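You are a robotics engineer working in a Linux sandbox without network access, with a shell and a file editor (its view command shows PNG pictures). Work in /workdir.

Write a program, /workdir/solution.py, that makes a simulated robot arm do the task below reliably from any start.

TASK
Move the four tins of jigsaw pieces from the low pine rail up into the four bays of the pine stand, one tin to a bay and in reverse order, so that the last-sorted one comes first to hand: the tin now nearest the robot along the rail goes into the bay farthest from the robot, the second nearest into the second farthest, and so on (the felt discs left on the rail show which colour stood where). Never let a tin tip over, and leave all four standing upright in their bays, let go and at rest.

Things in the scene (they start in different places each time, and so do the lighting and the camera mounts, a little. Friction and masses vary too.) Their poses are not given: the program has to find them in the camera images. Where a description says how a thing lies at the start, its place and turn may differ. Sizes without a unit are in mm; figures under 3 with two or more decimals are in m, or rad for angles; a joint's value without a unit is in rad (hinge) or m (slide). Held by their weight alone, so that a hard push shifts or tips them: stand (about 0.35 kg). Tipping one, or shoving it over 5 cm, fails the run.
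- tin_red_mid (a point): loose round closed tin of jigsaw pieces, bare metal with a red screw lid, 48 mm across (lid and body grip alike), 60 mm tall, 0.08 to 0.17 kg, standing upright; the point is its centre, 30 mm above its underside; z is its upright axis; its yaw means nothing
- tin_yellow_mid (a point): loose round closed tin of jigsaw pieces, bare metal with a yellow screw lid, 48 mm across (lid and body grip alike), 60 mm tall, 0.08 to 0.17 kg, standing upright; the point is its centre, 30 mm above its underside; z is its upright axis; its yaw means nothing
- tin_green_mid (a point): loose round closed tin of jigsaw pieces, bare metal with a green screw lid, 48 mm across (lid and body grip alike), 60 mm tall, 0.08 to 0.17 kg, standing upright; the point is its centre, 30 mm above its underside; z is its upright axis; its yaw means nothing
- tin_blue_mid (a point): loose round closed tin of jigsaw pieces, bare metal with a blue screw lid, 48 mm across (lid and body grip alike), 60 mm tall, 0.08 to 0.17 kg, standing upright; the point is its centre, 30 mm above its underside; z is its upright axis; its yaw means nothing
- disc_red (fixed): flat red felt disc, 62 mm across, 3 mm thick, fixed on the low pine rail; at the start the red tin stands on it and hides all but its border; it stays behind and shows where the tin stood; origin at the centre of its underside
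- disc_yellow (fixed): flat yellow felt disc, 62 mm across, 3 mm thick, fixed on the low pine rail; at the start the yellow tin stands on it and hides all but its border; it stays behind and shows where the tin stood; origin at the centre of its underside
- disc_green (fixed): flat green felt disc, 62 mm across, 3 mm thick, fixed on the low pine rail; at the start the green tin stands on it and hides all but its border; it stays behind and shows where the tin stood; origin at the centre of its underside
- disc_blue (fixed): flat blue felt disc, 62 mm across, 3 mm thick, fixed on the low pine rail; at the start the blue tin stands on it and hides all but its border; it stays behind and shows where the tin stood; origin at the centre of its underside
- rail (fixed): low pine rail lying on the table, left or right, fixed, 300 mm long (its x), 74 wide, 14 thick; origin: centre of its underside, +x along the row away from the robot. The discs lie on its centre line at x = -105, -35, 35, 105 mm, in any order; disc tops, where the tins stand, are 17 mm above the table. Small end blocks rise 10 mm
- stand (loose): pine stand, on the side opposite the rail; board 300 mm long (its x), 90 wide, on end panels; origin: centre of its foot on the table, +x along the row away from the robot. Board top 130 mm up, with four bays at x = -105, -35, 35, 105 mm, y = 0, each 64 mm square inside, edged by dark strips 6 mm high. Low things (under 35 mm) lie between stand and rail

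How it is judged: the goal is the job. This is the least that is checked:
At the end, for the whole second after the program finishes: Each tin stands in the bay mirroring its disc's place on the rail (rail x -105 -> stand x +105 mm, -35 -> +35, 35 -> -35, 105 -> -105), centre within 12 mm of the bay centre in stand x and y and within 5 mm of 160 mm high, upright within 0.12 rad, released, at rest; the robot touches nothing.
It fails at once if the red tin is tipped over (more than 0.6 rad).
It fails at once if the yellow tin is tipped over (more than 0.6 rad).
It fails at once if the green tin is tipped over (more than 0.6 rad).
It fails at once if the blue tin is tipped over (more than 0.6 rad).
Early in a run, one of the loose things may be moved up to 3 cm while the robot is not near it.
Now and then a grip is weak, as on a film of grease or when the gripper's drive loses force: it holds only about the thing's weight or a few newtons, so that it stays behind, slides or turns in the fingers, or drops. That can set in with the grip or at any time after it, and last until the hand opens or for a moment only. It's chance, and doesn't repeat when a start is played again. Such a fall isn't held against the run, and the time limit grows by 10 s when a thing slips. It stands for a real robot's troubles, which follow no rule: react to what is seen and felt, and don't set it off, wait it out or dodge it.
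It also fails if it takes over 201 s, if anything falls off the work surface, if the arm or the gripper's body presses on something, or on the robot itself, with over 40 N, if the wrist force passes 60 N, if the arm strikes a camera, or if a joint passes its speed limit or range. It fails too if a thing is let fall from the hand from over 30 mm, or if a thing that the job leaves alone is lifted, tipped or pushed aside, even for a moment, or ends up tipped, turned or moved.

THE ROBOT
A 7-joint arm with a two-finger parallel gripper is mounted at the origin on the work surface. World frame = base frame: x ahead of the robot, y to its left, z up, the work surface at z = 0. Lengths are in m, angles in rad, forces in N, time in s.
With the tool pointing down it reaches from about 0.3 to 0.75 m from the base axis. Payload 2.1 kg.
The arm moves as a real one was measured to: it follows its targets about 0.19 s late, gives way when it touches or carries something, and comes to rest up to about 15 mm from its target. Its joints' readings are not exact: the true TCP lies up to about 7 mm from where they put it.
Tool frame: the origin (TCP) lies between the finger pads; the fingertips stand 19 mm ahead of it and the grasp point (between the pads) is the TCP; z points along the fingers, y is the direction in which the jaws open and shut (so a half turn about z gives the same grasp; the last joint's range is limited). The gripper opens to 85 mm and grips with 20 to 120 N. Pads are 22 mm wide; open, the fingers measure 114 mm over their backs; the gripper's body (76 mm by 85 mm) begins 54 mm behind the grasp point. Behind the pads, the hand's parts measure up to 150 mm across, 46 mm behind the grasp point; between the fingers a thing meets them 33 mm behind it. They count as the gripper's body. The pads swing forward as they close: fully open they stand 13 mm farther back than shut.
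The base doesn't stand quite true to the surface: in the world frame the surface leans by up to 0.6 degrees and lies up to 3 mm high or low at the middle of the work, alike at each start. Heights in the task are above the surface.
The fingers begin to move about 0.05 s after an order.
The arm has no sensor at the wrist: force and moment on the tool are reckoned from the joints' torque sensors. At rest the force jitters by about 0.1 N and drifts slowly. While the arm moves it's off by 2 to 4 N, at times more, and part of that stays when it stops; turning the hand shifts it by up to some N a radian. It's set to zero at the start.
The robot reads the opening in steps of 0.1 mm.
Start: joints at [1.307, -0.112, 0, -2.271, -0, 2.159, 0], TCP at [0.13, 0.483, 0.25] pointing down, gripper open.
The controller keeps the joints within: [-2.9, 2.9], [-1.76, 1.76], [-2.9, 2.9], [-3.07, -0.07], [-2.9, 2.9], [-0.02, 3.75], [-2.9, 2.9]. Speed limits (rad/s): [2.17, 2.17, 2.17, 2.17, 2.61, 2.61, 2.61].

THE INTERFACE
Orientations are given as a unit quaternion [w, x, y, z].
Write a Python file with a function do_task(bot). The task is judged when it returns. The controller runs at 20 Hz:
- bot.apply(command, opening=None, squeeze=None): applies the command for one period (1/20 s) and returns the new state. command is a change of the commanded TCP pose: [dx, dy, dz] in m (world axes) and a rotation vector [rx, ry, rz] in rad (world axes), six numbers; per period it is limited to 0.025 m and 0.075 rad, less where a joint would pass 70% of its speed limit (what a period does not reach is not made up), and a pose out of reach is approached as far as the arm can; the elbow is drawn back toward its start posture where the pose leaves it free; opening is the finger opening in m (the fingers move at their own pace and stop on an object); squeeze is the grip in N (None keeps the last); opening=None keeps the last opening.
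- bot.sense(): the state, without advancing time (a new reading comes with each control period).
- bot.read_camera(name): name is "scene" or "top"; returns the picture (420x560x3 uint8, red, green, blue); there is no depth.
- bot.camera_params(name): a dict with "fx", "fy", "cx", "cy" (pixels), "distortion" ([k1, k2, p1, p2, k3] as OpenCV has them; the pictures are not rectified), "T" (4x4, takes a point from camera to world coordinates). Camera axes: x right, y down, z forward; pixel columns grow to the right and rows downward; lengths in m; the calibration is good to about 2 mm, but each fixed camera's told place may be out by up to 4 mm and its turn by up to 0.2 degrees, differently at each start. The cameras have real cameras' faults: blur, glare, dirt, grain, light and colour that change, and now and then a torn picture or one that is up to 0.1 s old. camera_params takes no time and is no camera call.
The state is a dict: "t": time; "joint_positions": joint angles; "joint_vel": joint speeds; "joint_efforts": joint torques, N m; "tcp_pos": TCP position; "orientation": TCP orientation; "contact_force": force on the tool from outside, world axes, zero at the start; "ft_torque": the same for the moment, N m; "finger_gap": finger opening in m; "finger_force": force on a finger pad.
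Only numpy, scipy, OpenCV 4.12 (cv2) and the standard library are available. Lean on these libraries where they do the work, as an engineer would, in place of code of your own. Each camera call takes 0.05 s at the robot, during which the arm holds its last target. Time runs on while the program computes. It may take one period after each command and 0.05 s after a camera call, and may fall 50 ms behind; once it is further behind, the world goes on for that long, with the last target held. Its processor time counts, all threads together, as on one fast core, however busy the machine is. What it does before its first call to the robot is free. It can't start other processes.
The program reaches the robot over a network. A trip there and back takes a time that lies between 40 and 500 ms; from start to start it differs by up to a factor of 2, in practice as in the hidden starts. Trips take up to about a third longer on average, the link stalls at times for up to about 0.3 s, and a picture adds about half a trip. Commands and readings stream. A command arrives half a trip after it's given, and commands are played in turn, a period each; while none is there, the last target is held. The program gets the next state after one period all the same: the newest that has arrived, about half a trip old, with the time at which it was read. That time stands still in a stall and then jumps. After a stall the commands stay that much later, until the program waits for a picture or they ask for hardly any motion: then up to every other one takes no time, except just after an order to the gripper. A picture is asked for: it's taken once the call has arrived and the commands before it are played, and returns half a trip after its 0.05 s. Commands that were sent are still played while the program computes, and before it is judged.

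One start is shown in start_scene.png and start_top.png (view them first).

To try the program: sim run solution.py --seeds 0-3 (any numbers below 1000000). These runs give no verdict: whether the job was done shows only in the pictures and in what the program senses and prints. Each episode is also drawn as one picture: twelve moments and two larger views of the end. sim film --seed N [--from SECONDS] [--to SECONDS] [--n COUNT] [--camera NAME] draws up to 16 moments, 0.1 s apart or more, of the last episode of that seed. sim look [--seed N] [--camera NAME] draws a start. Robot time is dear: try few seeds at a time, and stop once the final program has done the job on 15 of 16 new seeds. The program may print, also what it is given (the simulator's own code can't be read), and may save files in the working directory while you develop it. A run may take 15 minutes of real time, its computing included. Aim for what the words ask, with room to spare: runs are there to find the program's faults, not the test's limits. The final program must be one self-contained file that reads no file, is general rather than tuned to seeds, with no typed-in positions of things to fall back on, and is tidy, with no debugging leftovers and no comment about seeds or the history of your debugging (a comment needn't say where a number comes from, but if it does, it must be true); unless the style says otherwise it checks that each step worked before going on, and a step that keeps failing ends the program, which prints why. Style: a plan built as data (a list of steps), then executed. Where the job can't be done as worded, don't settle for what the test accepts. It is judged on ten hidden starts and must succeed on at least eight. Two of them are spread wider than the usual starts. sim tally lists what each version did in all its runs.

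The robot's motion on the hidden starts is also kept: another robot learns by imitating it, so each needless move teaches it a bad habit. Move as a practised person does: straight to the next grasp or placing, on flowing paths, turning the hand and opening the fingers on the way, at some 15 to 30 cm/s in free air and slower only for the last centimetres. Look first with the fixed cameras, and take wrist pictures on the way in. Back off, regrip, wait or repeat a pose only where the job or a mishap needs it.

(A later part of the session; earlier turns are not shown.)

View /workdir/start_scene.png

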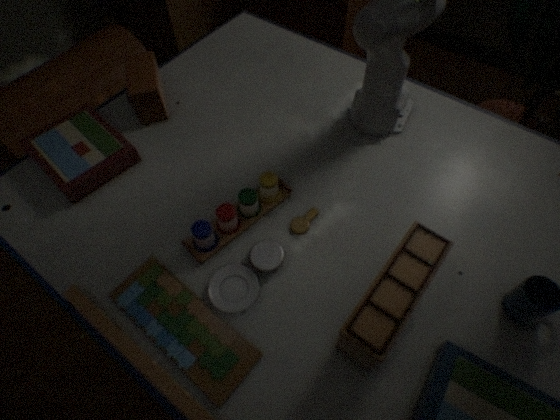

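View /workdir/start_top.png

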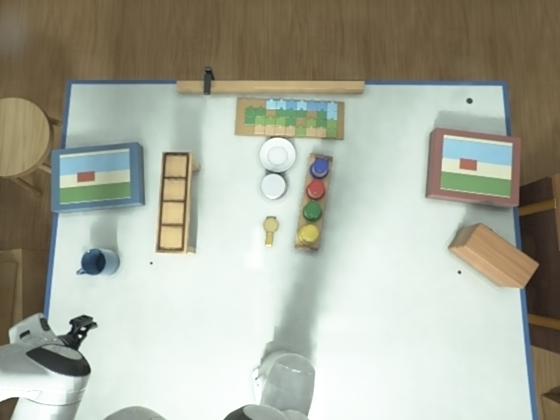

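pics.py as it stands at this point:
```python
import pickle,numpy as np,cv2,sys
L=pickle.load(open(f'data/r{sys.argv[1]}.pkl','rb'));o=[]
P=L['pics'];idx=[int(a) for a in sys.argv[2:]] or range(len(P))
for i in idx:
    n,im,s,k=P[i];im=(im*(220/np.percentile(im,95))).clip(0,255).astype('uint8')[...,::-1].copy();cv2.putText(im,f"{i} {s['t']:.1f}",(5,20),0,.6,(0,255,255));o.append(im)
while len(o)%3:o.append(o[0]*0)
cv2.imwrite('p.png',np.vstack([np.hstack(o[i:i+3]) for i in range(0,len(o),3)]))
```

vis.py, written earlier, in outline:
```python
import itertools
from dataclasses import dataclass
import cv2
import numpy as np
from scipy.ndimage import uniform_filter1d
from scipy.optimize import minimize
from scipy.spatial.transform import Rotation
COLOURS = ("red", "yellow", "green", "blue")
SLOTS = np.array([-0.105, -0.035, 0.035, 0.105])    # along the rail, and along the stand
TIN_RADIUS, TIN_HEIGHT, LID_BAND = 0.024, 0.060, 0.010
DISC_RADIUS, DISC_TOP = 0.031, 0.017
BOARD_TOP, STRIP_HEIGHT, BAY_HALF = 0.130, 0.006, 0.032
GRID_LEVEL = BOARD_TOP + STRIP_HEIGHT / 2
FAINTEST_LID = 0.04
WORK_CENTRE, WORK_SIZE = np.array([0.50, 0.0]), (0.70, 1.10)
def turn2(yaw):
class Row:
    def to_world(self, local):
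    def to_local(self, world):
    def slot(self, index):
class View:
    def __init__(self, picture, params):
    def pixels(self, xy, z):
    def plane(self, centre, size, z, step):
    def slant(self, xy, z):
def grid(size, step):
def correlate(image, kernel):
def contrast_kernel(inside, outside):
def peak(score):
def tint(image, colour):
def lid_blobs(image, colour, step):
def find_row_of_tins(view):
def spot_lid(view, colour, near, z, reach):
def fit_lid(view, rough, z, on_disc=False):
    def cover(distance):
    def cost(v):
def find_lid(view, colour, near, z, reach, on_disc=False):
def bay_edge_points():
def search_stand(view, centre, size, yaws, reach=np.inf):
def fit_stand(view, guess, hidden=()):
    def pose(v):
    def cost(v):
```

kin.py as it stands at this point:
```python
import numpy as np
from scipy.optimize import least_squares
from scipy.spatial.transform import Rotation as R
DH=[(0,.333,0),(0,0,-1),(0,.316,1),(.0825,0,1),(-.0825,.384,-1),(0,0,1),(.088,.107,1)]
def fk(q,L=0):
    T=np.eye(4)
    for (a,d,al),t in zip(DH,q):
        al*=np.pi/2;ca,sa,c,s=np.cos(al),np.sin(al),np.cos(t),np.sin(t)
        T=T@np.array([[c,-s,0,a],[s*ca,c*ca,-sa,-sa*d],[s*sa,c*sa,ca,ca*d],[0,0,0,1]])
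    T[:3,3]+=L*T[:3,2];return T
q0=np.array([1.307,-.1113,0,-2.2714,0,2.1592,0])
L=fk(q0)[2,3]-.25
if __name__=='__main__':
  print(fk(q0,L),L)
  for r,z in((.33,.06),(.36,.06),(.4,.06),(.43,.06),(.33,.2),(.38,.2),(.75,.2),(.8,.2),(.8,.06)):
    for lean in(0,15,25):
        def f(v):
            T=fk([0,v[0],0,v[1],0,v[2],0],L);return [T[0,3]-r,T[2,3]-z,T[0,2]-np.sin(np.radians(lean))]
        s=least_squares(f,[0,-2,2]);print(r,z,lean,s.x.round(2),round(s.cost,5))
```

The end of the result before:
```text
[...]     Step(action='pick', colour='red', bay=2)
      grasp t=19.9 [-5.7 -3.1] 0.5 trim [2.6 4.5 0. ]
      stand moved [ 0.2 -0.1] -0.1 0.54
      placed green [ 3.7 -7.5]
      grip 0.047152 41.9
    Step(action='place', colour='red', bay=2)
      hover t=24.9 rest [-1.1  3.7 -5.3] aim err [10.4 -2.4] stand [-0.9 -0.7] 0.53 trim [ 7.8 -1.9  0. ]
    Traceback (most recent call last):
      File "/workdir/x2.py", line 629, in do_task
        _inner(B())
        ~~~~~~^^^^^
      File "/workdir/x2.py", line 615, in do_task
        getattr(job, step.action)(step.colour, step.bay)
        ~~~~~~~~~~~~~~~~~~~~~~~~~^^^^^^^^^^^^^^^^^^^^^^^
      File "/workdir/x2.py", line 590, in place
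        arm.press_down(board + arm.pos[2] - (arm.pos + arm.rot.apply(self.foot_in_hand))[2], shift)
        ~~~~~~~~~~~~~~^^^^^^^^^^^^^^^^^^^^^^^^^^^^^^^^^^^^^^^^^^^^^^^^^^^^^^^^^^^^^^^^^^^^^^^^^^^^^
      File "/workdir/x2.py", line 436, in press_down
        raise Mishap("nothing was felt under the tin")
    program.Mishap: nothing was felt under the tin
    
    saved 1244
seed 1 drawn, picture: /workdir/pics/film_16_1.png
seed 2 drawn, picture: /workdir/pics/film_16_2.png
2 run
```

```bash
cd /workdir; cat > pl2.py <<'E'
import pickle,numpy as np,sys
from scipy.spatial.transform import Rotation as R
np.set_printoptions(precision=1,suppress=True,linewidth=200,sign=' ',floatmode='fixed')
L=pickle.load(open(f'data/r{sys.argv[1]}.pkl','rb'));S=L['steps'];cmd=L['s0']['tcp_pos']+np.cumsum([s[0][:3] for s in S],0)
for i,(c,o,s) in enumerate(S):
    if float(sys.argv[2])<s['t']<float(sys.argv[3]) and i%int(sys.argv[4])==0:
        print('%.2f'%s['t'],cmd[i]*1e3,s['tcp_pos']*1e3,s['contact_force'],np.degrees(R.from_quat(s['orientation'],scalar_first=True).as_euler('ZYX'))[:2],'%.1f %.0f'%(s['finger_gap']*1e3,s['finger_force']),o)
E
python3 pl2.py 4378 25 32 2; echo; python3 pl2.py 1244 11.5 16.5 2;echo;  python3 pl2.py 1244 24 32 2; python3 pics.py 4378 4 7 10 13 15 16
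```

View /workdir/p.png

```text
25.02 [511.2 -67.5 265.0] [ 488.3 -220.5  256.3] [-6.7 -1.6 -2.0] [ 10.0 -20.0] 47.3 42 None
25.11 [517.0 -40.5 265.0] [ 491.9 -194.0  258.6] [-6.9 -0.0 -1.8] [  8.9 -19.6] 47.3 42 None
25.20 [522.7 -13.4 265.0] [ 496.2 -168.1  259.7] [-7.1 -0.3 -1.3] [  7.7 -19.3] 47.3 42 None
25.27 [ 528.4   13.6  265.0] [ 499.7 -147.0  259.7] [-5.6 -0.7 -2.5] [  6.8 -19.1] 47.3 42 None
25.40 [ 534.1   40.6  264.9] [ 505.4 -112.3  259.0] [-7.5 -1.3 -2.3] [  5.2 -18.9] 47.3 42 None
25.52 [ 539.4   65.5  263.1] [510.7 -80.5 258.5] [-7.3 -0.4 -3.8] [  3.8 -18.7] 47.3 42 None
25.61 [ 543.5   85.1  258.7] [514.8 -55.7 258.4] [-6.9 -2.3 -2.8] [  2.7 -18.6] 47.3 42 None
25.71 [ 546.6   99.7  251.7] [518.7 -29.0 258.1] [-7.0 -1.3 -2.6] [  1.6 -18.5] 47.3 42 None
25.81 [ 548.5  108.7  242.3] [520.9  -2.8 257.7] [-8.2  0.2 -3.7] [  0.7 -18.5] 47.3 42 None
25.92 [ 549.3  112.4  232.3] [ 522.8   25.2  258.4] [-6.2 -1.4 -2.0] [ -0.2 -18.5] 47.3 42 None
26.02 [ 549.4  112.8  223.7] [ 525.4   50.2  259.4] [-8.5 -0.5 -3.0] [ -0.8 -18.7] 47.3 42 None
26.07 [ 549.4  112.8  216.8] [ 527.2   63.6  259.2] [-8.7 -0.1 -2.4] [ -1.0 -18.8] 47.3 42 None
26.20 [ 549.4  112.8  211.2] [ 531.2   87.1  255.2] [-7.3  2.3 -1.4] [ -1.4 -19.0] 47.3 42 None
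26.32 [ 549.4  112.8  206.7] [ 534.6  101.2  246.8] [-6.1  3.1 -1.0] [ -1.6 -19.0] 47.3 42 None
26.41 [ 549.4  112.8  203.5] [ 536.7  107.1  237.6] [-8.1 -1.7 -1.6] [ -1.7 -18.9] 47.3 42 None
26.50 [ 549.4  112.8  201.8] [ 538.3  110.1  227.9] [-7.1  1.6 -3.0] [ -1.8 -18.8] 47.3 42 None
26.60 [ 550.4  114.7  201.8] [ 540.1  111.1  218.7] [-6.9  2.5 -0.6] [ -1.9 -18.6] 47.3 42 None
26.64 [ 551.7  117.4  201.8] [ 540.8  111.0  215.5] [-8.5  1.2 -0.2] [ -1.9 -18.6] 47.3 42 None
27.44 [ 552.7  118.8  201.5] [ 543.1  116.5  197.1] [-8.1  0.9 -2.6] [ -2.0 -18.5] 47.3 42 None
27.56 [ 556.6  121.3  199.7] [ 543.1  116.7  197.1] [-7.8 -0.3 -3.4] [ -2.0 -18.5] 47.3 42 None
27.65 [ 560.2  123.6  198.0] [ 543.2  116.4  197.1] [-7.9  0.1 -2.7] [ -2.0 -18.5] 47.3 42 None
27.73 [ 563.1  125.3  196.7] [ 543.2  116.1  197.1] [-7.5  0.5 -1.8] [ -2.1 -18.5] 47.3 42 None
27.82 [ 564.9  126.4  195.8] [ 543.2  116.0  197.1] [-7.5  0.9 -1.8] [ -2.1 -18.5] 47.3 42 None
27.93 [ 564.9  126.4  195.8] [ 543.9  116.0  197.1] [-8.6  1.8 -3.0] [ -2.0 -18.6] 47.3 42 None
28.02 [ 564.9  126.4  195.8] [ 545.5  117.0  196.9] [-7.9 -0.1 -1.2] [ -2.0 -18.7] 47.3 42 None
28.12 [ 564.9  126.4  195.8] [ 548.4  119.3  195.7] [-7.4  0.4 -2.0] [ -2.0 -18.7] 47.3 42 None
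28.26 [ 564.9  126.4  195.8] [ 552.3  122.2  193.5] [-8.2  0.3 -1.4] [ -2.0 -18.7] 47.3 42 None
28.34 [ 564.9  126.4  195.8] [ 554.1  123.4  192.1] [-7.5 -0.2 -1.3] [ -2.0 -18.6] 47.3 42 None
28.45 [ 565.5  126.6  195.4] [ 555.5  123.9  190.9] [-9.1 -1.0 -1.7] [ -2.1 -18.5] 47.3 42 None
28.55 [ 565.5  126.5  193.4] [ 556.0  123.9  190.6] [-9.2  0.0 -2.0] [ -2.1 -18.5] 47.3 42 None
28.63 [ 565.3  126.5  190.3] [ 556.2  123.8  190.6] [-9.0  0.3 -2.5] [ -2.1 -18.5] 47.3 42 None
28.73 [ 565.1  126.5  187.9] [ 556.3  123.8  190.7] [-8.9  0.7 -3.1] [ -2.1 -18.5] 47.3 42 None
28.84 [ 565.0  126.5  186.0] [ 556.3  124.0  190.8] [-8.7  0.5 -3.2] [ -2.1 -18.5] 47.3 42 None
28.93 [ 565.1  126.5  184.4] [ 556.4  124.0  190.8] [-8.4  1.1 -3.7] [ -2.0 -18.5] 47.3 42 None
29.02 [ 565.1  126.5  182.8] [ 556.5  123.9  190.6] [-8.0  1.9 -2.3] [ -2.1 -18.5] 47.3 42 None
29.14 [ 565.0  126.5  181.2] [ 556.9  123.9  189.0] [-6.9  2.9 -2.4] [ -2.1 -18.6] 47.3 42 None
29.25 [ 565.0  126.5  179.6] [ 557.2  124.1  186.4] [-9.0  1.6 -1.7] [ -2.1 -18.6] 47.3 42 None
29.35 [ 565.0  126.5  178.0] [ 557.5  124.1  183.8] [-8.7  0.6 -0.5] [ -2.1 -18.5] 47.3 42 None
29.42 [ 565.0  126.5  176.4] [ 557.6  124.2  182.2] [-7.2  0.5 -2.0] [ -2.1 -18.5] 47.3 42 None
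29.48 [ 565.0  126.5  174.8] [ 557.8  124.2  180.9] [-6.9  2.7  0.4] [ -2.1 -18.5] 47.3 42 None
29.62 [ 565.0  126.5  173.2] [ 558.1  124.2  178.6] [-7.7  0.3 -0.7] [ -2.1 -18.5] 47.3 42 None
29.75 [ 565.0  126.5  171.6] [ 558.3  124.3  176.9] [-8.6  0.3 -1.6] [ -2.1 -18.5] 47.3 42 None
29.77 [ 565.0  126.5  170.0] [ 558.4  124.3  176.7] [-9.0  0.3 -1.8] [ -2.1 -18.5] 47.3 42 None
29.87 [ 565.0  126.5  168.4] [ 558.6  124.4  175.3] [-7.0  0.7 -1.1] [ -2.1 -18.5] 47.3 42 None
30.03 [ 565.0  126.5  166.8] [ 559.2  124.6  173.2] [-8.7  0.4  1.2] [ -2.1 -18.6] 47.3 42 None
30.15 [ 565.0  126.5  165.2] [ 559.9  124.6  173.1] [-10.1   1.4   1.0] [ -2.1 -18.8] 47.3 42 None
30.24 [ 565.0  126.5  163.6] [ 560.3  124.7  173.0] [-8.7  3.1  0.4] [ -2.1 -18.9] 47.3 42 None
30.34 [ 565.0  126.5  162.0] [ 560.9  124.8  172.9] [-10.1   2.3   1.3] [ -2.1 -19.0] 47.3 42 None
30.43 [ 565.0  126.5  160.4] [ 561.4  124.9  172.9] [-7.7  3.1  1.7] [ -2.1 -19.1] 47.3 42 None
30.52 [ 565.0  126.5  158.8] [ 561.9  125.0  172.8] [-8.3  3.4  2.6] [ -2.1 -19.3] 47.3 42 None
30.64 [ 565.0  126.5  163.4] [ 562.6  125.1  172.7] [-10.2   2.3   2.4] [ -2.1 -19.4] 47.3 42 None
30.75 [ 565.0  126.5  174.1] [ 563.3  125.2  172.6] [-9.9  3.1  3.8] [ -2.1 -19.6] 47.3 42 None
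31.44 [ 565.0  126.5  175.5] [ 564.5  125.8  172.4] [-9.0 -0.4 -0.9] [ -2.1 -20.0] 81.0 0 None
31.55 [ 565.0  126.5  181.2] [ 564.5  125.8  172.4] [-9.3 -0.8 -1.2] [ -2.1 -20.0] 85.0 0 None
31.66 [ 565.0  126.5  190.6] [ 564.5  125.8  172.4] [-9.5 -0.2 -1.1] [ -2.1 -20.0] 85.0 0 None
31.70 [ 565.0  126.5  203.1] [ 564.5  125.8  172.4] [-9.6 -0.1 -1.3] [ -2.1 -20.0] 85.0 0 None
31.87 [ 565.0  126.2  220.0] [ 564.5  125.7  172.4] [-10.3  -0.1  -1.2] [ -2.1 -20.0] 85.0 0 0.085
31.91 [ 564.5  121.2  236.9] [ 564.5  125.7  172.4] [-10.0   0.2  -1.6] [ -2.1 -20.0] 85.0 0 0.085

11.62 [ 664.6 -251.1  256.8] [ 590.2 -133.8  264.1] [-1.9  0.8 -1.4] [-15.2 -19.4] 47.0 47 None
11.72 [ 671.2 -263.5  248.3] [ 603.2 -156.4  264.6] [-2.5  1.1 -1.5] [-15.2 -19.9] 47.0 47 None
11.82 [ 675.0 -270.5  237.9] [ 617.7 -184.4  264.6] [-3.9 -1.3 -1.8] [-15.1 -20.4] 47.0 47 None
11.88 [ 676.4 -273.2  227.6] [ 624.9 -199.2  264.4] [-3.1 -1.1 -2.5] [-15.1 -20.4] 47.0 47 None
12.02 [ 676.5 -273.5  219.1] [ 640.6 -229.9  262.1] [-2.9 -0.9 -1.3] [-14.9 -20.5] 47.0 47 None
12.12 [ 676.5 -273.5  212.2] [ 650.7 -248.2  256.8] [-3.5 -1.0 -2.1] [-14.8 -20.4] 47.0 47 None
12.20 [ 676.5 -273.5  206.6] [ 657.5 -259.5  249.6] [-3.3 -2.7 -1.3] [-14.8 -20.3] 47.0 47 None
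12.31 [ 676.5 -273.5  202.1] [ 663.1 -268.3  236.7] [-2.0 -2.9 -1.0] [-14.7 -19.8] 47.0 47 None
12.43 [ 676.5 -273.5  199.1] [ 665.4 -271.2  222.1] [-3.4 -2.0 -0.6] [-14.6 -19.0] 47.0 47 None
12.49 [ 676.5 -273.5  197.3] [ 666.1 -271.1  215.3] [-2.7 -2.6 -1.3] [-14.6 -18.6] 47.0 47 None
12.57 [ 680.3 -275.3  197.3] [ 666.8 -270.5  209.2] [-3.7 -2.6 -0.4] [-14.6 -18.4] 47.0 47 None
12.72 [ 682.6 -276.8  197.3] [ 668.5 -269.3  201.4] [-2.5 -2.2  0.2] [-14.6 -18.4] 47.0 47 None
13.27 [ 683.2 -278.3  197.1] [ 674.6 -270.8  193.6] [-5.0 -1.0 -0.1] [-15.0 -18.9] 47.0 47 None
13.40 [ 683.1 -283.3  195.5] [ 675.6 -272.0  193.7] [-4.5 -2.3 -0.7] [-15.0 -19.0] 47.0 47 None
13.47 [ 682.9 -288.0  193.9] [ 675.8 -272.1  193.6] [-5.2 -2.0 -1.0] [-15.0 -19.0] 47.0 47 None
13.58 [ 682.8 -291.9  192.6] [ 676.0 -271.9  193.6] [-5.0 -1.9 -1.2] [-15.0 -19.0] 47.0 47 None
13.70 [ 682.7 -295.1  191.6] [ 676.1 -272.1  193.5] [-3.4 -1.2 -1.5] [-15.0 -19.0] 47.0 47 None
13.78 [ 682.6 -295.8  191.3] [ 676.1 -273.2  193.1] [-2.5 -0.3 -1.9] [-15.0 -19.0] 47.0 47 None
13.91 [ 682.6 -295.8  191.3] [ 675.5 -278.4  191.6] [-1.9 -0.7 -2.2] [-15.1 -19.0] 47.0 47 None
14.01 [ 682.6 -295.8  191.3] [ 674.8 -283.5  190.0] [-3.9 -1.6 -2.3] [-15.1 -18.9] 47.0 47 None
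14.10 [ 682.6 -295.8  191.3] [ 674.3 -287.7  188.6] [-2.3 -0.2 -0.6] [-15.2 -18.9] 47.0 47 None
14.21 [ 682.6 -295.8  190.1] [ 674.2 -290.5  187.4] [-2.0  0.4 -0.9] [-15.2 -18.9] 47.0 47 None
14.31 [ 682.5 -295.4  187.3] [ 674.6 -291.1  187.0] [-2.8  1.1 -0.9] [-15.1 -18.9] 47.0 47 None
14.41 [ 682.3 -294.8  184.2] [ 675.1 -290.6  187.1] [-2.5 -0.1  0.3] [-14.8 -18.9] 47.0 47 None
14.51 [ 681.9 -294.6  181.7] [ 675.5 -290.0  187.2] [-2.5 -1.6 -1.2] [-14.6 -18.9] 47.0 47 None
14.61 [ 681.6 -294.7  179.9] [ 675.5 -289.7  186.7] [-2.2 -0.2 -0.1] [-14.5 -18.8] 47.0 47 None
14.71 [ 681.3 -294.7  178.3] [ 675.5 -289.6  185.5] [-2.6 -2.1 -1.9] [-14.4 -18.8] 47.0 47 None
14.81 [ 681.0 -294.6  176.7] [ 676.4 -289.8  185.1] [-5.2 -1.3  1.4] [-14.3 -19.0] 47.0 47 None
14.91 [ 680.4 -294.3  175.1] [ 677.1 -289.9  185.0] [-4.5 -1.1  2.2] [-14.1 -19.1] 47.0 47 None
15.01 [ 680.4 -294.3  173.5] [ 677.6 -290.1  184.9] [-5.4  0.1  3.9] [-14.0 -19.3] 47.0 47 None
15.09 [ 680.4 -294.3  176.6] [ 678.0 -290.3  184.9] [-6.5  1.1  4.0] [-14.0 -19.4] 47.0 47 None
15.18 [ 680.4 -294.3  184.6] [ 678.3 -290.5  184.9] [-7.1 -0.5  4.7] [-13.9 -19.5] 47.0 47 None
15.72 [ 680.4 -294.3  186.0] [ 679.1 -291.3  183.8] [-3.6 -1.7  0.3] [-13.8 -19.6] 74.3 0 None
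15.81 [ 680.4 -294.3  191.8] [ 679.0 -291.5  183.8] [-4.0 -0.4 -0.2] [-13.8 -19.6] 84.7 0 None
15.90 [ 680.4 -294.3  201.2] [ 678.9 -291.7  183.8] [-4.0  0.4  0.6] [-13.8 -19.6] 85.0 0 None
15.97 [ 680.4 -294.3  213.9] [ 678.9 -291.7  183.8] [-4.0  0.3  0.9] [-13.8 -19.6] 85.0 0 None
16.07 [ 680.2 -293.8  230.6] [ 678.9 -291.6  183.8] [-4.4  0.3  1.3] [-13.8 -19.6] 85.0 0 0.085
16.21 [ 678.0 -288.2  244.3] [ 679.5 -291.9  184.7] [-2.4 -1.0 -0.2] [-13.8 -19.7] 85.0 0 0.085
16.32 [ 673.4 -276.1  254.5] [ 682.1 -293.2  190.7] [-4.5 -0.9 -3.8] [-13.8 -20.1] 85.0 0 0.085
16.41 [ 665.7 -256.1  261.7] [ 683.7 -293.9  199.0] [-3.4 -1.1 -3.5] [-13.8 -20.4] 85.0 0 0.085
16.48 [ 655.7 -230.3  264.7] [ 684.6 -293.9  209.5] [-2.7 -3.5 -1.6] [-13.8 -20.5] 85.0 0 0.085

24.05 [ 610.9 -266.0  215.9] [ 599.9 -262.1  241.1] [-2.8 -2.0  1.4] [-14.9 -19.7] 47.2 42 None
24.14 [ 610.9 -266.0  212.6] [ 600.4 -264.2  232.2] [-0.7 -1.8  0.5] [-14.8 -19.1] 47.2 42 None
24.24 [ 612.5 -268.3  210.9] [ 601.0 -263.4  223.4] [-3.9 -1.5 -0.3] [-14.7 -18.6] 47.2 42 None
24.33 [ 613.4 -270.1  210.9] [ 602.0 -262.3  217.4] [-2.7 -2.5  0.3] [-14.6 -18.4] 47.2 42 None
24.44 [ 613.6 -271.7  210.9] [ 603.3 -261.6  212.3] [-1.6 -1.3 -0.6] [-14.6 -18.4] 47.2 42 None
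24.97 [ 613.4 -271.8  210.4] [ 604.6 -267.9  205.8] [-2.2 -1.6 -1.1] [-14.7 -18.5] 47.2 42 None
25.06 [ 612.6 -268.9  207.7] [ 604.7 -268.4  206.1] [-2.9 -0.7 -3.0] [-14.7 -18.5] 47.2 42 None
25.06 [ 611.9 -266.4  205.4] [ 604.7 -268.4  206.1] [-2.9 -0.7 -3.0] [-14.7 -18.5] 47.2 42 None
25.27 [ 611.7 -265.8  204.9] [ 605.1 -267.7  206.1] [-3.3 -0.9 -4.2] [-14.7 -18.6] 47.2 42 None
25.36 [ 611.7 -265.8  204.9] [ 605.3 -267.3  206.0] [-3.4 -1.5 -3.7] [-14.6 -18.5] 47.2 42 None
25.46 [ 611.7 -265.8  204.9] [ 605.5 -266.6  205.6] [-5.1 -1.6 -1.9] [-14.6 -18.5] 47.2 42 None
25.57 [ 611.7 -265.8  204.9] [ 606.5 -265.1  204.5] [-3.6 -2.5 -0.6] [-14.5 -18.5] 47.2 42 None
25.68 [ 611.0 -265.2  204.9] [ 607.7 -263.3  202.8] [-3.4 -3.7 -1.1] [-14.3 -18.6] 47.2 42 None
25.75 [ 609.5 -264.7  204.9] [ 608.2 -262.4  201.8] [-3.4 -2.6 -0.7] [-14.3 -18.6] 47.2 42 None
25.86 [ 608.4 -264.6  204.9] [ 608.6 -262.0  201.1] [-2.7 -2.7 -0.9] [-14.3 -18.6] 47.2 42 None
25.97 [ 607.6 -264.6  204.9] [ 608.6 -262.1  200.9] [-2.4 -2.6  0.4] [-14.4 -18.6] 47.2 42 None
26.07 [ 606.9 -264.4  204.9] [ 608.6 -262.2  200.9] [-1.7 -2.8 -0.1] [-14.4 -18.6] 47.2 42 None
26.18 [ 605.9 -264.1  204.9] [ 608.6 -262.1  200.6] [-2.7 -3.8  0.6] [-14.5 -18.7] 47.2 42 None
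26.23 [ 604.9 -263.8  204.9] [ 608.5 -262.0  200.3] [-2.5 -3.2  0.2] [-14.5 -18.7] 47.2 42 None
26.37 [ 604.0 -263.7  204.9] [ 608.1 -261.8  199.2] [-4.3 -3.1 -1.2] [-14.5 -18.7] 47.2 42 None
26.37 [ 603.6 -263.6  204.9] [ 608.1 -261.8  199.2] [-4.3 -3.1 -1.2] [-14.5 -18.7] 47.2 42 None
26.57 [ 603.6 -263.6  204.9] [ 607.2 -262.1  198.0] [-3.6 -5.0 -1.8] [-14.5 -18.7] 47.2 42 None
26.68 [ 602.7 -263.3  204.9] [ 606.9 -262.2  197.3] [-3.5 -4.7 -0.4] [-14.5 -18.7] 47.2 42 None
26.77 [ 601.8 -262.9  204.9] [ 606.5 -262.2  196.7] [-3.7 -4.0 -0.1] [-14.4 -18.7] 47.2 42 None
26.87 [ 601.2 -262.7  204.9] [ 606.2 -262.3  196.3] [-3.8 -3.7  1.3] [-14.4 -18.7] 47.2 42 None
26.97 [ 600.9 -262.5  204.9] [ 606.0 -262.3  195.9] [-3.2 -2.8  0.4] [-14.3 -18.7] 47.2 42 None
27.07 [ 600.5 -262.3  204.9] [ 605.8 -262.4  195.6] [-3.1 -3.3 -0.2] [-14.3 -18.7] 47.2 42 None
27.18 [ 600.0 -262.0  204.9] [ 605.6 -262.4  195.4] [-2.5 -2.7 -0.2] [-14.2 -18.7] 47.2 42 None
27.27 [ 599.5 -261.7  204.5] [ 605.1 -262.2  195.2] [-3.2 -3.0 -0.2] [-14.2 -18.7] 47.2 42 None
27.35 [ 599.3 -261.5  202.5] [ 604.6 -262.0  195.1] [-3.4 -1.8 -1.0] [-14.2 -18.7] 47.2 42 None
27.48 [ 599.2 -261.4  200.5] [ 603.9 -261.8  195.2] [-2.5 -4.3 -0.7] [-14.1 -18.7] 47.2 42 None
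27.54 [ 599.1 -261.3  198.9] [ 603.6 -261.6  195.3] [-2.0 -3.5 -0.4] [-14.1 -18.7] 47.2 42 None
27.67 [ 599.1 -261.2  197.3] [ 603.0 -261.3  195.4] [-1.2 -2.5 -0.1] [-14.0 -18.7] 47.2 42 None
27.77 [ 599.1 -261.2  195.7] [ 602.5 -261.0  195.2] [-1.1 -2.1 -0.3] [-14.0 -18.7] 47.2 42 None
27.85 [ 599.2 -261.2  194.1] [ 602.2 -260.7  194.7] [-2.0 -3.1 -1.1] [-14.0 -18.7] 47.2 42 None
27.95 [ 599.2 -261.2  192.5] [ 601.5 -260.3  193.4] [-1.7 -1.7 -0.8] [-14.0 -18.7] 47.2 42 None
28.07 [ 599.2 -261.2  190.9] [ 600.7 -259.8  191.8] [-0.5 -1.6 -1.4] [-14.0 -18.7] 47.2 42 None
28.16 [ 599.2 -261.2  189.3] [ 600.1 -259.4  190.7] [-0.6 -1.4  0.1] [-14.0 -18.7] 47.2 42 None
28.23 [ 599.2 -261.2  187.7] [ 599.7 -259.2  190.0] [-2.8 -2.1  0.4] [-14.0 -18.7] 47.2 42 None
28.36 [ 599.2 -261.2  186.1] [ 599.1 -258.8  188.7] [-1.8 -2.6  0.6] [-14.0 -18.7] 47.2 42 None
28.47 [ 599.2 -261.2  184.5] [ 598.5 -258.6  187.7] [-0.6 -2.5 -0.4] [-14.0 -18.7] 47.2 42 None
28.57 [ 599.2 -261.2  182.9] [ 598.0 -258.3  186.7] [-1.1 -3.4 -0.7] [-14.0 -18.7] 47.2 42 None
28.68 [ 599.2 -261.2  181.3] [ 597.5 -258.1  185.8] [-0.2 -3.6  0.9] [-14.0 -18.7] 47.2 42 None
28.77 [ 599.2 -261.2  179.7] [ 596.9 -257.8  184.8] [-1.4 -2.7  0.9] [-14.0 -18.8] 47.2 42 None
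28.88 [ 599.2 -261.2  178.1] [ 596.5 -257.6  183.8] [-0.3 -1.4  1.4] [-14.0 -18.8] 47.2 42 None
28.96 [ 599.2 -261.2  176.5] [ 596.3 -257.5  182.7] [-2.4 -1.4  0.1] [-14.0 -18.8] 47.2 42 None
29.07 [ 599.2 -261.2  174.9] [ 596.4 -257.5  181.1] [-2.4 -2.5 -1.0] [-14.0 -18.8] 47.2 42 None
29.17 [ 599.2 -261.2  173.3] [ 596.4 -257.5  179.5] [-2.4 -3.9  0.2] [-14.0 -18.8] 47.2 42 None
29.23 [ 599.2 -261.2  171.7] [ 596.5 -257.6  178.5] [-4.7 -2.9  3.7] [-14.0 -18.8] 47.2 42 None
29.37 [ 599.2 -261.2  170.1] [ 597.1 -257.8  178.5] [-4.9 -0.9  1.7] [-14.0 -19.0] 47.2 42 None
29.45 [ 599.2 -261.2  168.5] [ 597.4 -257.9  178.4] [-5.3 -1.7  3.3] [-14.0 -19.1] 47.2 42 None
```

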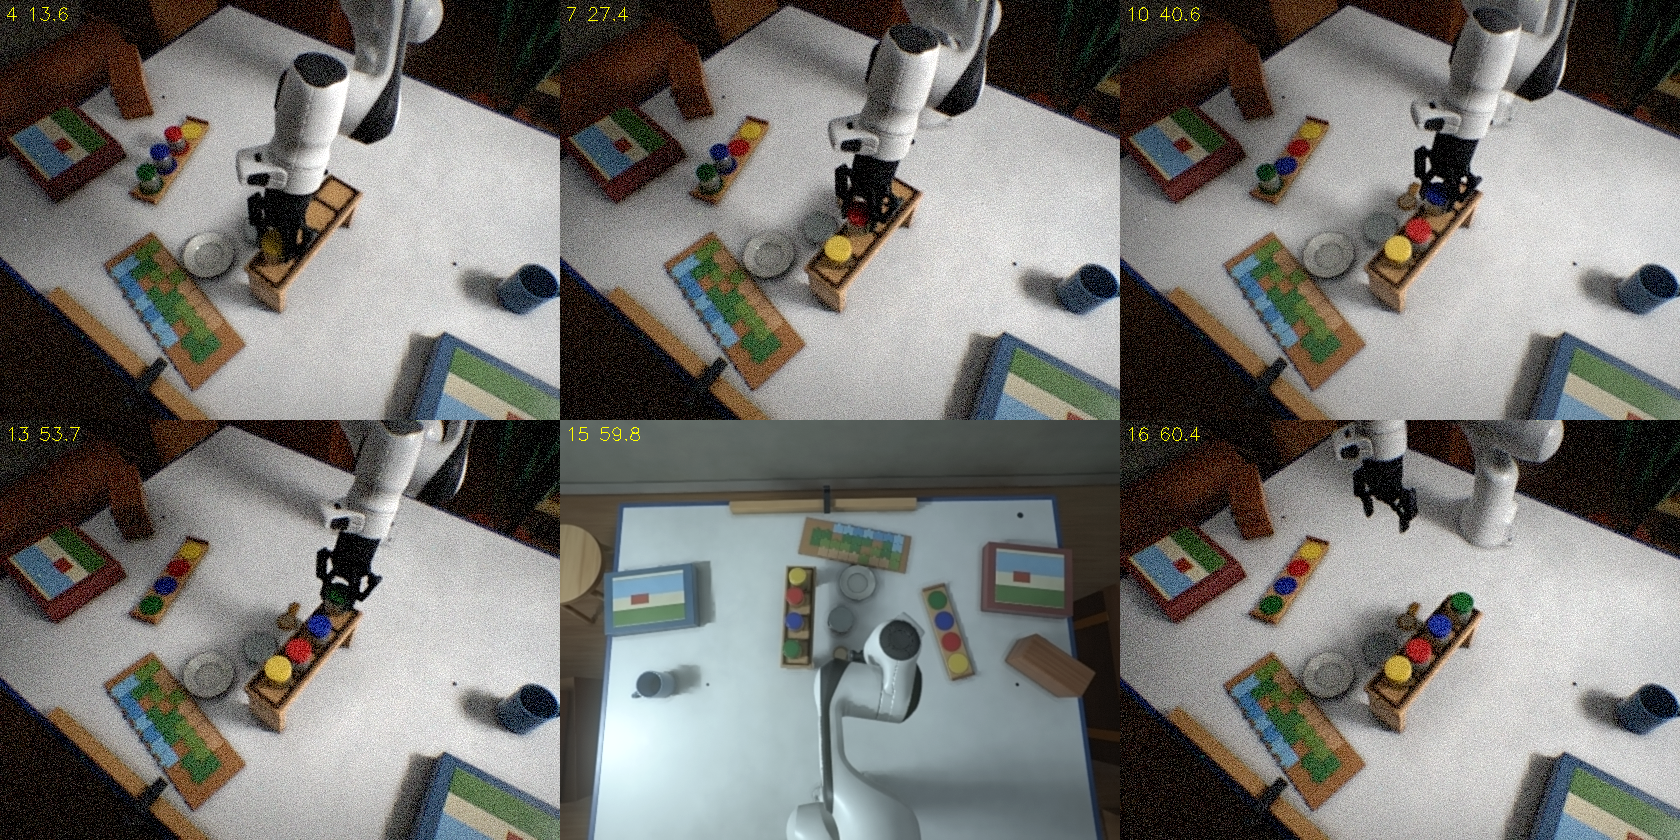

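```bash
cd /workdir; cat > t6.py <<'E'
from vis import *
import pickle
np.set_printoptions(precision=1,suppress=True,linewidth=200)
o=[]
for k,items in((4378,((4,'yellow'),(7,'red'),(10,'blue'),(13,'green'))),(1244,((4,'green'),(7,'red')))):
  L=pickle.load(open(f'data/r{k}.pkl','rb'));P=L['pics']
  for i,c in items:
    s=P[i][2];V=View(P[i][1],L['p']['scene']);z=s['tcp_pos'][2]+.019
    r,q=spot_lid(V,c,s['tcp_pos'][:2],z,.03);a=fit_lid(V,r,z);print(c,q,(r-s['tcp_pos'][:2])*1e3,(a-s['tcp_pos'][:2])*1e3,V.slant(a,z))
    im=V.plane(a,(.2,.2),z,.0005)[0];im=(255*(im/np.percentile(im,97)).clip(0,1)**.7).astype('uint8')[...,::-1].copy()
    for t in range(0,360,15): cv2.circle(im,(int(200.5+48*np.cos(np.radians(t))),int(200.5+48*np.sin(np.radians(t)))),1,(255,255,255),-1)
    o.append(im)
cv2.imwrite('o.png',np.vstack([np.hstack(o[:3]),np.hstack(o[3:])]))
E
python3 t6.py
cat > idn.py <<'E'
import pickle,numpy as np
from kin import *
np.set_printoptions(precision=3,suppress=True,linewidth=200)
def jac(q):
    T=np.eye(4);Z=[];O=[]
    for (a,d,al),t in zip(DH,q):
        al*=np.pi/2;ca,sa,c,s=np.cos(al),np.sin(al),np.cos(t),np.sin(t)
        T=T@np.array([[c,-s,0,a],[s*ca,c*ca,-sa,-sa*d],[s*sa,c*sa,ca,ca*d],[0,0,0,1]]);Z.append(T[:3,2]);O.append(T[:3,3])
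    Z=np.array(Z);O=np.array(O)
    f=lambda p:np.vstack([np.cross(Z,p-O).T,Z.T])
    return f(T[:3,3]+L*T[:3,2]),f(T[:3,3])
def load(k):
    G=pickle.load(open(f'data/r{k}.pkl','rb'));S=G['steps'];s0=G['s0']
    p=s0['tcp_pos']+np.cumsum([s[0][:3] for s in S],0);r=R.from_quat(s0['orientation'],scalar_first=True);rs=[]
    for s in S: r=R.from_rotvec(s[0][3:])*r;rs.append(r)
    g=lambda n:np.array([s[2][n] for s in S])
    return G,p,R.concatenate(rs),g
if __name__=='__main__':
  G,p,r,g=load(4378);q=g('joint_positions')
  for i in range(0,len(q),12): print('%.1f'%g('t')[i],q[i],g('joint_vel')[i],(fk(q[i],L)[:3,3]-g('tcp_pos')[i])*1e3)
E
python3 idn.py | head -45
```

View /workdir/o.png

```text
yellow 0.18313092 [6. 0.] [10.3  1.2] [0.4 0.3]
red 0.32628843 [10.  2.] [ 0.6 -1.2] [0.6 0.3]
blue 0.31991652 [6. 4.] [ 2.9 -1.4] [0.7 0.3]
green 0.2175087 [12.  0.] [  4.3 -11.5] [0.8 0.3]
green 0.21604529 [ 6. 16.] [ 1.8 16.9] [0.4 1. ]
red 0.26225308 [18. 16.] [12.9 16.8] [0.5 1. ]
1.3 [ 1.307 -0.111 -0.    -2.271  0.     2.159 -0.   ] [ 0.     0.001  0.001 -0.002 -0.001  0.001  0.001] [0.    0.    0.107]
1.9 [ 1.307 -0.112 -0.    -2.268 -0.     2.158  0.   ] [ 0.001 -0.016  0.001  0.054  0.001 -0.039 -0.001] [-0.    -0.     0.107]
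2.5 [ 1.222 -0.173 -0.1   -2.311 -0.017  2.141 -0.142] [-0.315 -0.201 -0.287 -0.204 -0.097  0.002 -0.409] [ 0.    -0.     0.107]
3.1 [ 1.014 -0.294 -0.249 -2.424 -0.087  2.162 -0.32 ] [-0.393 -0.16  -0.223 -0.162 -0.114  0.125 -0.227] [-0.002 -0.002  0.107]
3.7 [ 0.778 -0.365 -0.363 -2.497 -0.133  2.245 -0.434] [-0.441 -0.092 -0.195 -0.097 -0.048  0.162 -0.193] [-0.008 -0.006  0.106]
4.3 [ 0.475 -0.407 -0.501 -2.539 -0.14   2.344 -0.585] [-0.444 -0.031 -0.226 -0.023 -0.     0.125 -0.254] [-0.018 -0.01   0.105]
4.9 [ 0.238 -0.411 -0.644 -2.535 -0.082  2.396 -0.783] [-0.352  0.001 -0.278  0.064  0.192  0.012 -0.43 ] [-0.027 -0.011  0.103]
5.5 [ 0.109 -0.301 -0.851 -2.465  0.134  2.423 -1.137] [-0.024  0.494 -0.477  0.094  0.769  0.179 -0.945] [-0.035 -0.013  0.1  ]
6.2 [ 0.025  0.062 -0.855 -2.425  0.654  2.504 -1.627] [-0.361  0.357  0.4    0.053  0.422  0.066 -0.341] [-0.035 -0.012  0.1  ]
7.3 [-0.205  0.154 -0.62  -2.396  0.764  2.533 -1.725] [-0.275  0.136  0.266  0.083  0.176  0.001 -0.157] [-0.035 -0.012  0.1  ]
8.5 [-0.482  0.295 -0.326 -2.358  0.904  2.614 -1.861] [-0.023  0.001  0.021  0.007  0.    -0.    -0.   ] [-0.034 -0.012  0.101]
9.1 [-0.509  0.294 -0.296 -2.356  0.904  2.624 -1.861] [-0.155 -0.012  0.149  0.034 -0.01   0.02  -0.001] [-0.035 -0.012  0.1  ]
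9.7 [-0.592  0.293 -0.215 -2.351  0.884  2.637 -1.86 ] [-0.132 -0.01   0.121  0.001 -0.113 -0.     0.033] [-0.036 -0.012  0.1  ]
10.3 [-0.629  0.124 -0.195 -2.354  0.616  2.552 -1.606] [-0.    -0.531  0.004 -0.035 -0.492 -0.335  0.585] [-0.035 -0.009  0.101]
10.9 [-0.598 -0.183 -0.034 -2.421  0.41   2.435 -1.128] [ 0.191 -0.307  0.407 -0.173 -0.135  0.001  0.866] [-0.036 -0.008  0.1  ]
11.5 [-0.473 -0.234  0.215 -2.472  0.313  2.529 -0.576] [ 0.19   0.01   0.407  0.001 -0.287  0.186  0.998] [-0.035 -0.005  0.101]
12.1 [-0.361 -0.101  0.419 -2.336  0.015  2.574  0.062] [ 0.25   0.413  0.193  0.426 -0.644  0.002  1.025] [-0.035  0.001  0.101]
12.7 [-0.208  0.129  0.403 -2.173 -0.238  2.596  0.407] [ 0.183  0.229 -0.2    0.01  -0.157  0.166  0.132] [-0.034  0.002  0.101]
13.9 [-0.078  0.188  0.272 -2.172 -0.268  2.653  0.439] [-0.001  0.001 -0.006 -0.    -0.     0.001 -0.   ] [-0.034  0.002  0.101]
14.5 [-0.037  0.196  0.237 -2.172 -0.268  2.662  0.446] [ 0.111  0.015 -0.103 -0.001  0.     0.018  0.004] [-0.034  0.002  0.101]
15.1 [ 0.02   0.197  0.179 -2.172 -0.268  2.666  0.447] [ 0.08  -0.001 -0.079 -0.     0.001  0.006  0.001] [-0.034  0.003  0.101]
15.7 [ 0.063  0.197  0.137 -2.176 -0.262  2.673  0.447] [ 0.063  0.001 -0.062 -0.014  0.02   0.015  0.001] [-0.034  0.003  0.101]
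16.3 [ 0.099  0.197  0.103 -2.182 -0.252  2.679  0.447] [ 0.048 -0.002 -0.051 -0.01   0.014  0.01   0.001] [-0.034  0.003  0.101]
16.9 [ 0.127  0.197  0.072 -2.202 -0.25   2.701  0.447] [ 0.041 -0.001 -0.048 -0.035 -0.     0.039  0.002] [-0.034  0.003  0.101]
17.4 [ 0.148  0.197  0.05  -2.208 -0.25   2.718  0.447] [ 0.04  -0.002 -0.04  -0.008 -0.001  0.031  0.002] [-0.035  0.003  0.101]
18.7 [ 0.168  0.195  0.03  -2.212 -0.237  2.729  0.447] [ 0.009 -0.033 -0.005  0.     0.039  0.002 -0.005] [-0.036  0.002  0.101]
19.3 [ 0.171  0.066  0.01  -2.19  -0.161  2.6    0.35 ] [-0.041 -0.314 -0.166 -0.074  0.219 -0.196 -0.42 ] [-0.038  0.002  0.1  ]
19.9 [ 0.069 -0.095 -0.135 -2.346  0.001  2.586 -0.076] [-0.2   -0.253 -0.344 -0.266  0.328  0.    -0.97 ] [-0.035  0.001  0.101]
20.5 [-0.059 -0.167 -0.377 -2.404  0.197  2.534 -0.725] [-0.227  0.003 -0.358  0.064  0.294 -0.209 -0.994] [-0.036 -0.004  0.101]
21.1 [-0.204 -0.014 -0.498 -2.332  0.471  2.476 -1.291] [-0.26   0.613  0.     0.133  0.74   0.002 -1.002] [-0.036 -0.009  0.1  ]
21.7 [-0.366  0.282 -0.335 -2.285  0.783  2.595 -1.629] [-0.258  0.232  0.297  0.054  0.221  0.155 -0.223] [-0.033 -0.012  0.101]
22.9 [-0.523  0.351 -0.168 -2.264  0.829  2.659 -1.685] [-0.032  0.001  0.04  -0.001  0.002  0.016 -0.002] [-0.034 -0.012  0.101]
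23.5 [-0.582  0.352 -0.108 -2.261  0.819  2.674 -1.686] [-0.117  0.001  0.116  0.001 -0.048  0.025  0.001] [-0.035 -0.012  0.1  ]
24.1 [-0.622  0.31  -0.076 -2.259  0.703  2.665 -1.593] [-0.025 -0.322  0.001 -0.    -0.415 -0.209  0.425] [-0.034 -0.01   0.101]
24.7 [-0.6   -0.031 -0.033 -2.31   0.443  2.471 -1.184] [ 0.177 -0.559  0.25  -0.277 -0.261 -0.072  0.8  ] [-0.037 -0.008  0.1  ]
25.3 [-0.488 -0.222  0.154 -2.459  0.345  2.502 -0.706] [ 0.219 -0.172  0.409 -0.21  -0.17   0.196  0.948] [-0.034 -0.007  0.101]
25.9 [-0.37  -0.251  0.424 -2.489  0.163  2.578 -0.063] [ 0.148  0.039  0.404  0.1   -0.419  0.009  1.013] [-0.034 -0.     0.101]
26.5 [-0.301 -0.114  0.523 -2.435 -0.077  2.65   0.324] [ 0.039  0.288 -0.024  0.001 -0.29   0.21   0.261] [-0.034  0.002  0.101]
27.7 [-0.189 -0.025  0.411 -2.435 -0.191  2.716  0.423] [-0.     0.    -0.005  0.001 -0.001 -0.001  0.001] [-0.034  0.002  0.101]
28.3 [-0.128  0.021  0.357 -2.396 -0.238  2.717  0.467] [ 0.135  0.088 -0.131  0.068 -0.026  0.001  0.023] [-0.034  0.002  0.101]
28.9 [-0.064  0.03   0.293 -2.388 -0.24   2.717  0.468] [ 0.096  0.    -0.096 -0.     0.001  0.    -0.001] [-0.034  0.002  0.101]
29.5 [-0.01   0.053  0.236 -2.388 -0.258  2.739  0.483] [ 0.092  0.042 -0.096  0.001 -0.028  0.039  0.023] [-0.034  0.002  0.101]
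30.1 [ 0.046  0.073  0.177 -2.388 -0.275  2.763  0.498] [ 0.077  0.009 -0.079  0.    -0.023  0.029  0.023] [-0.034  0.002  0.101]
30.8 [ 0.088  0.08   0.133 -2.388 -0.289  2.784  0.511] [ 0.066  0.011 -0.071 -0.002 -0.022  0.038  0.02 ] [-0.036  0.002  0.101]
31.9 [ 0.119  0.082  0.102 -2.388 -0.295  2.792  0.518] [ 0.008 -0.002 -0.005 -0.    -0.     0.001 -0.   ] [-0.036  0.002  0.101]
Exception ignored on flushing sys.stdout:
BrokenPipeError: [Errno 32] Broken pipe
```

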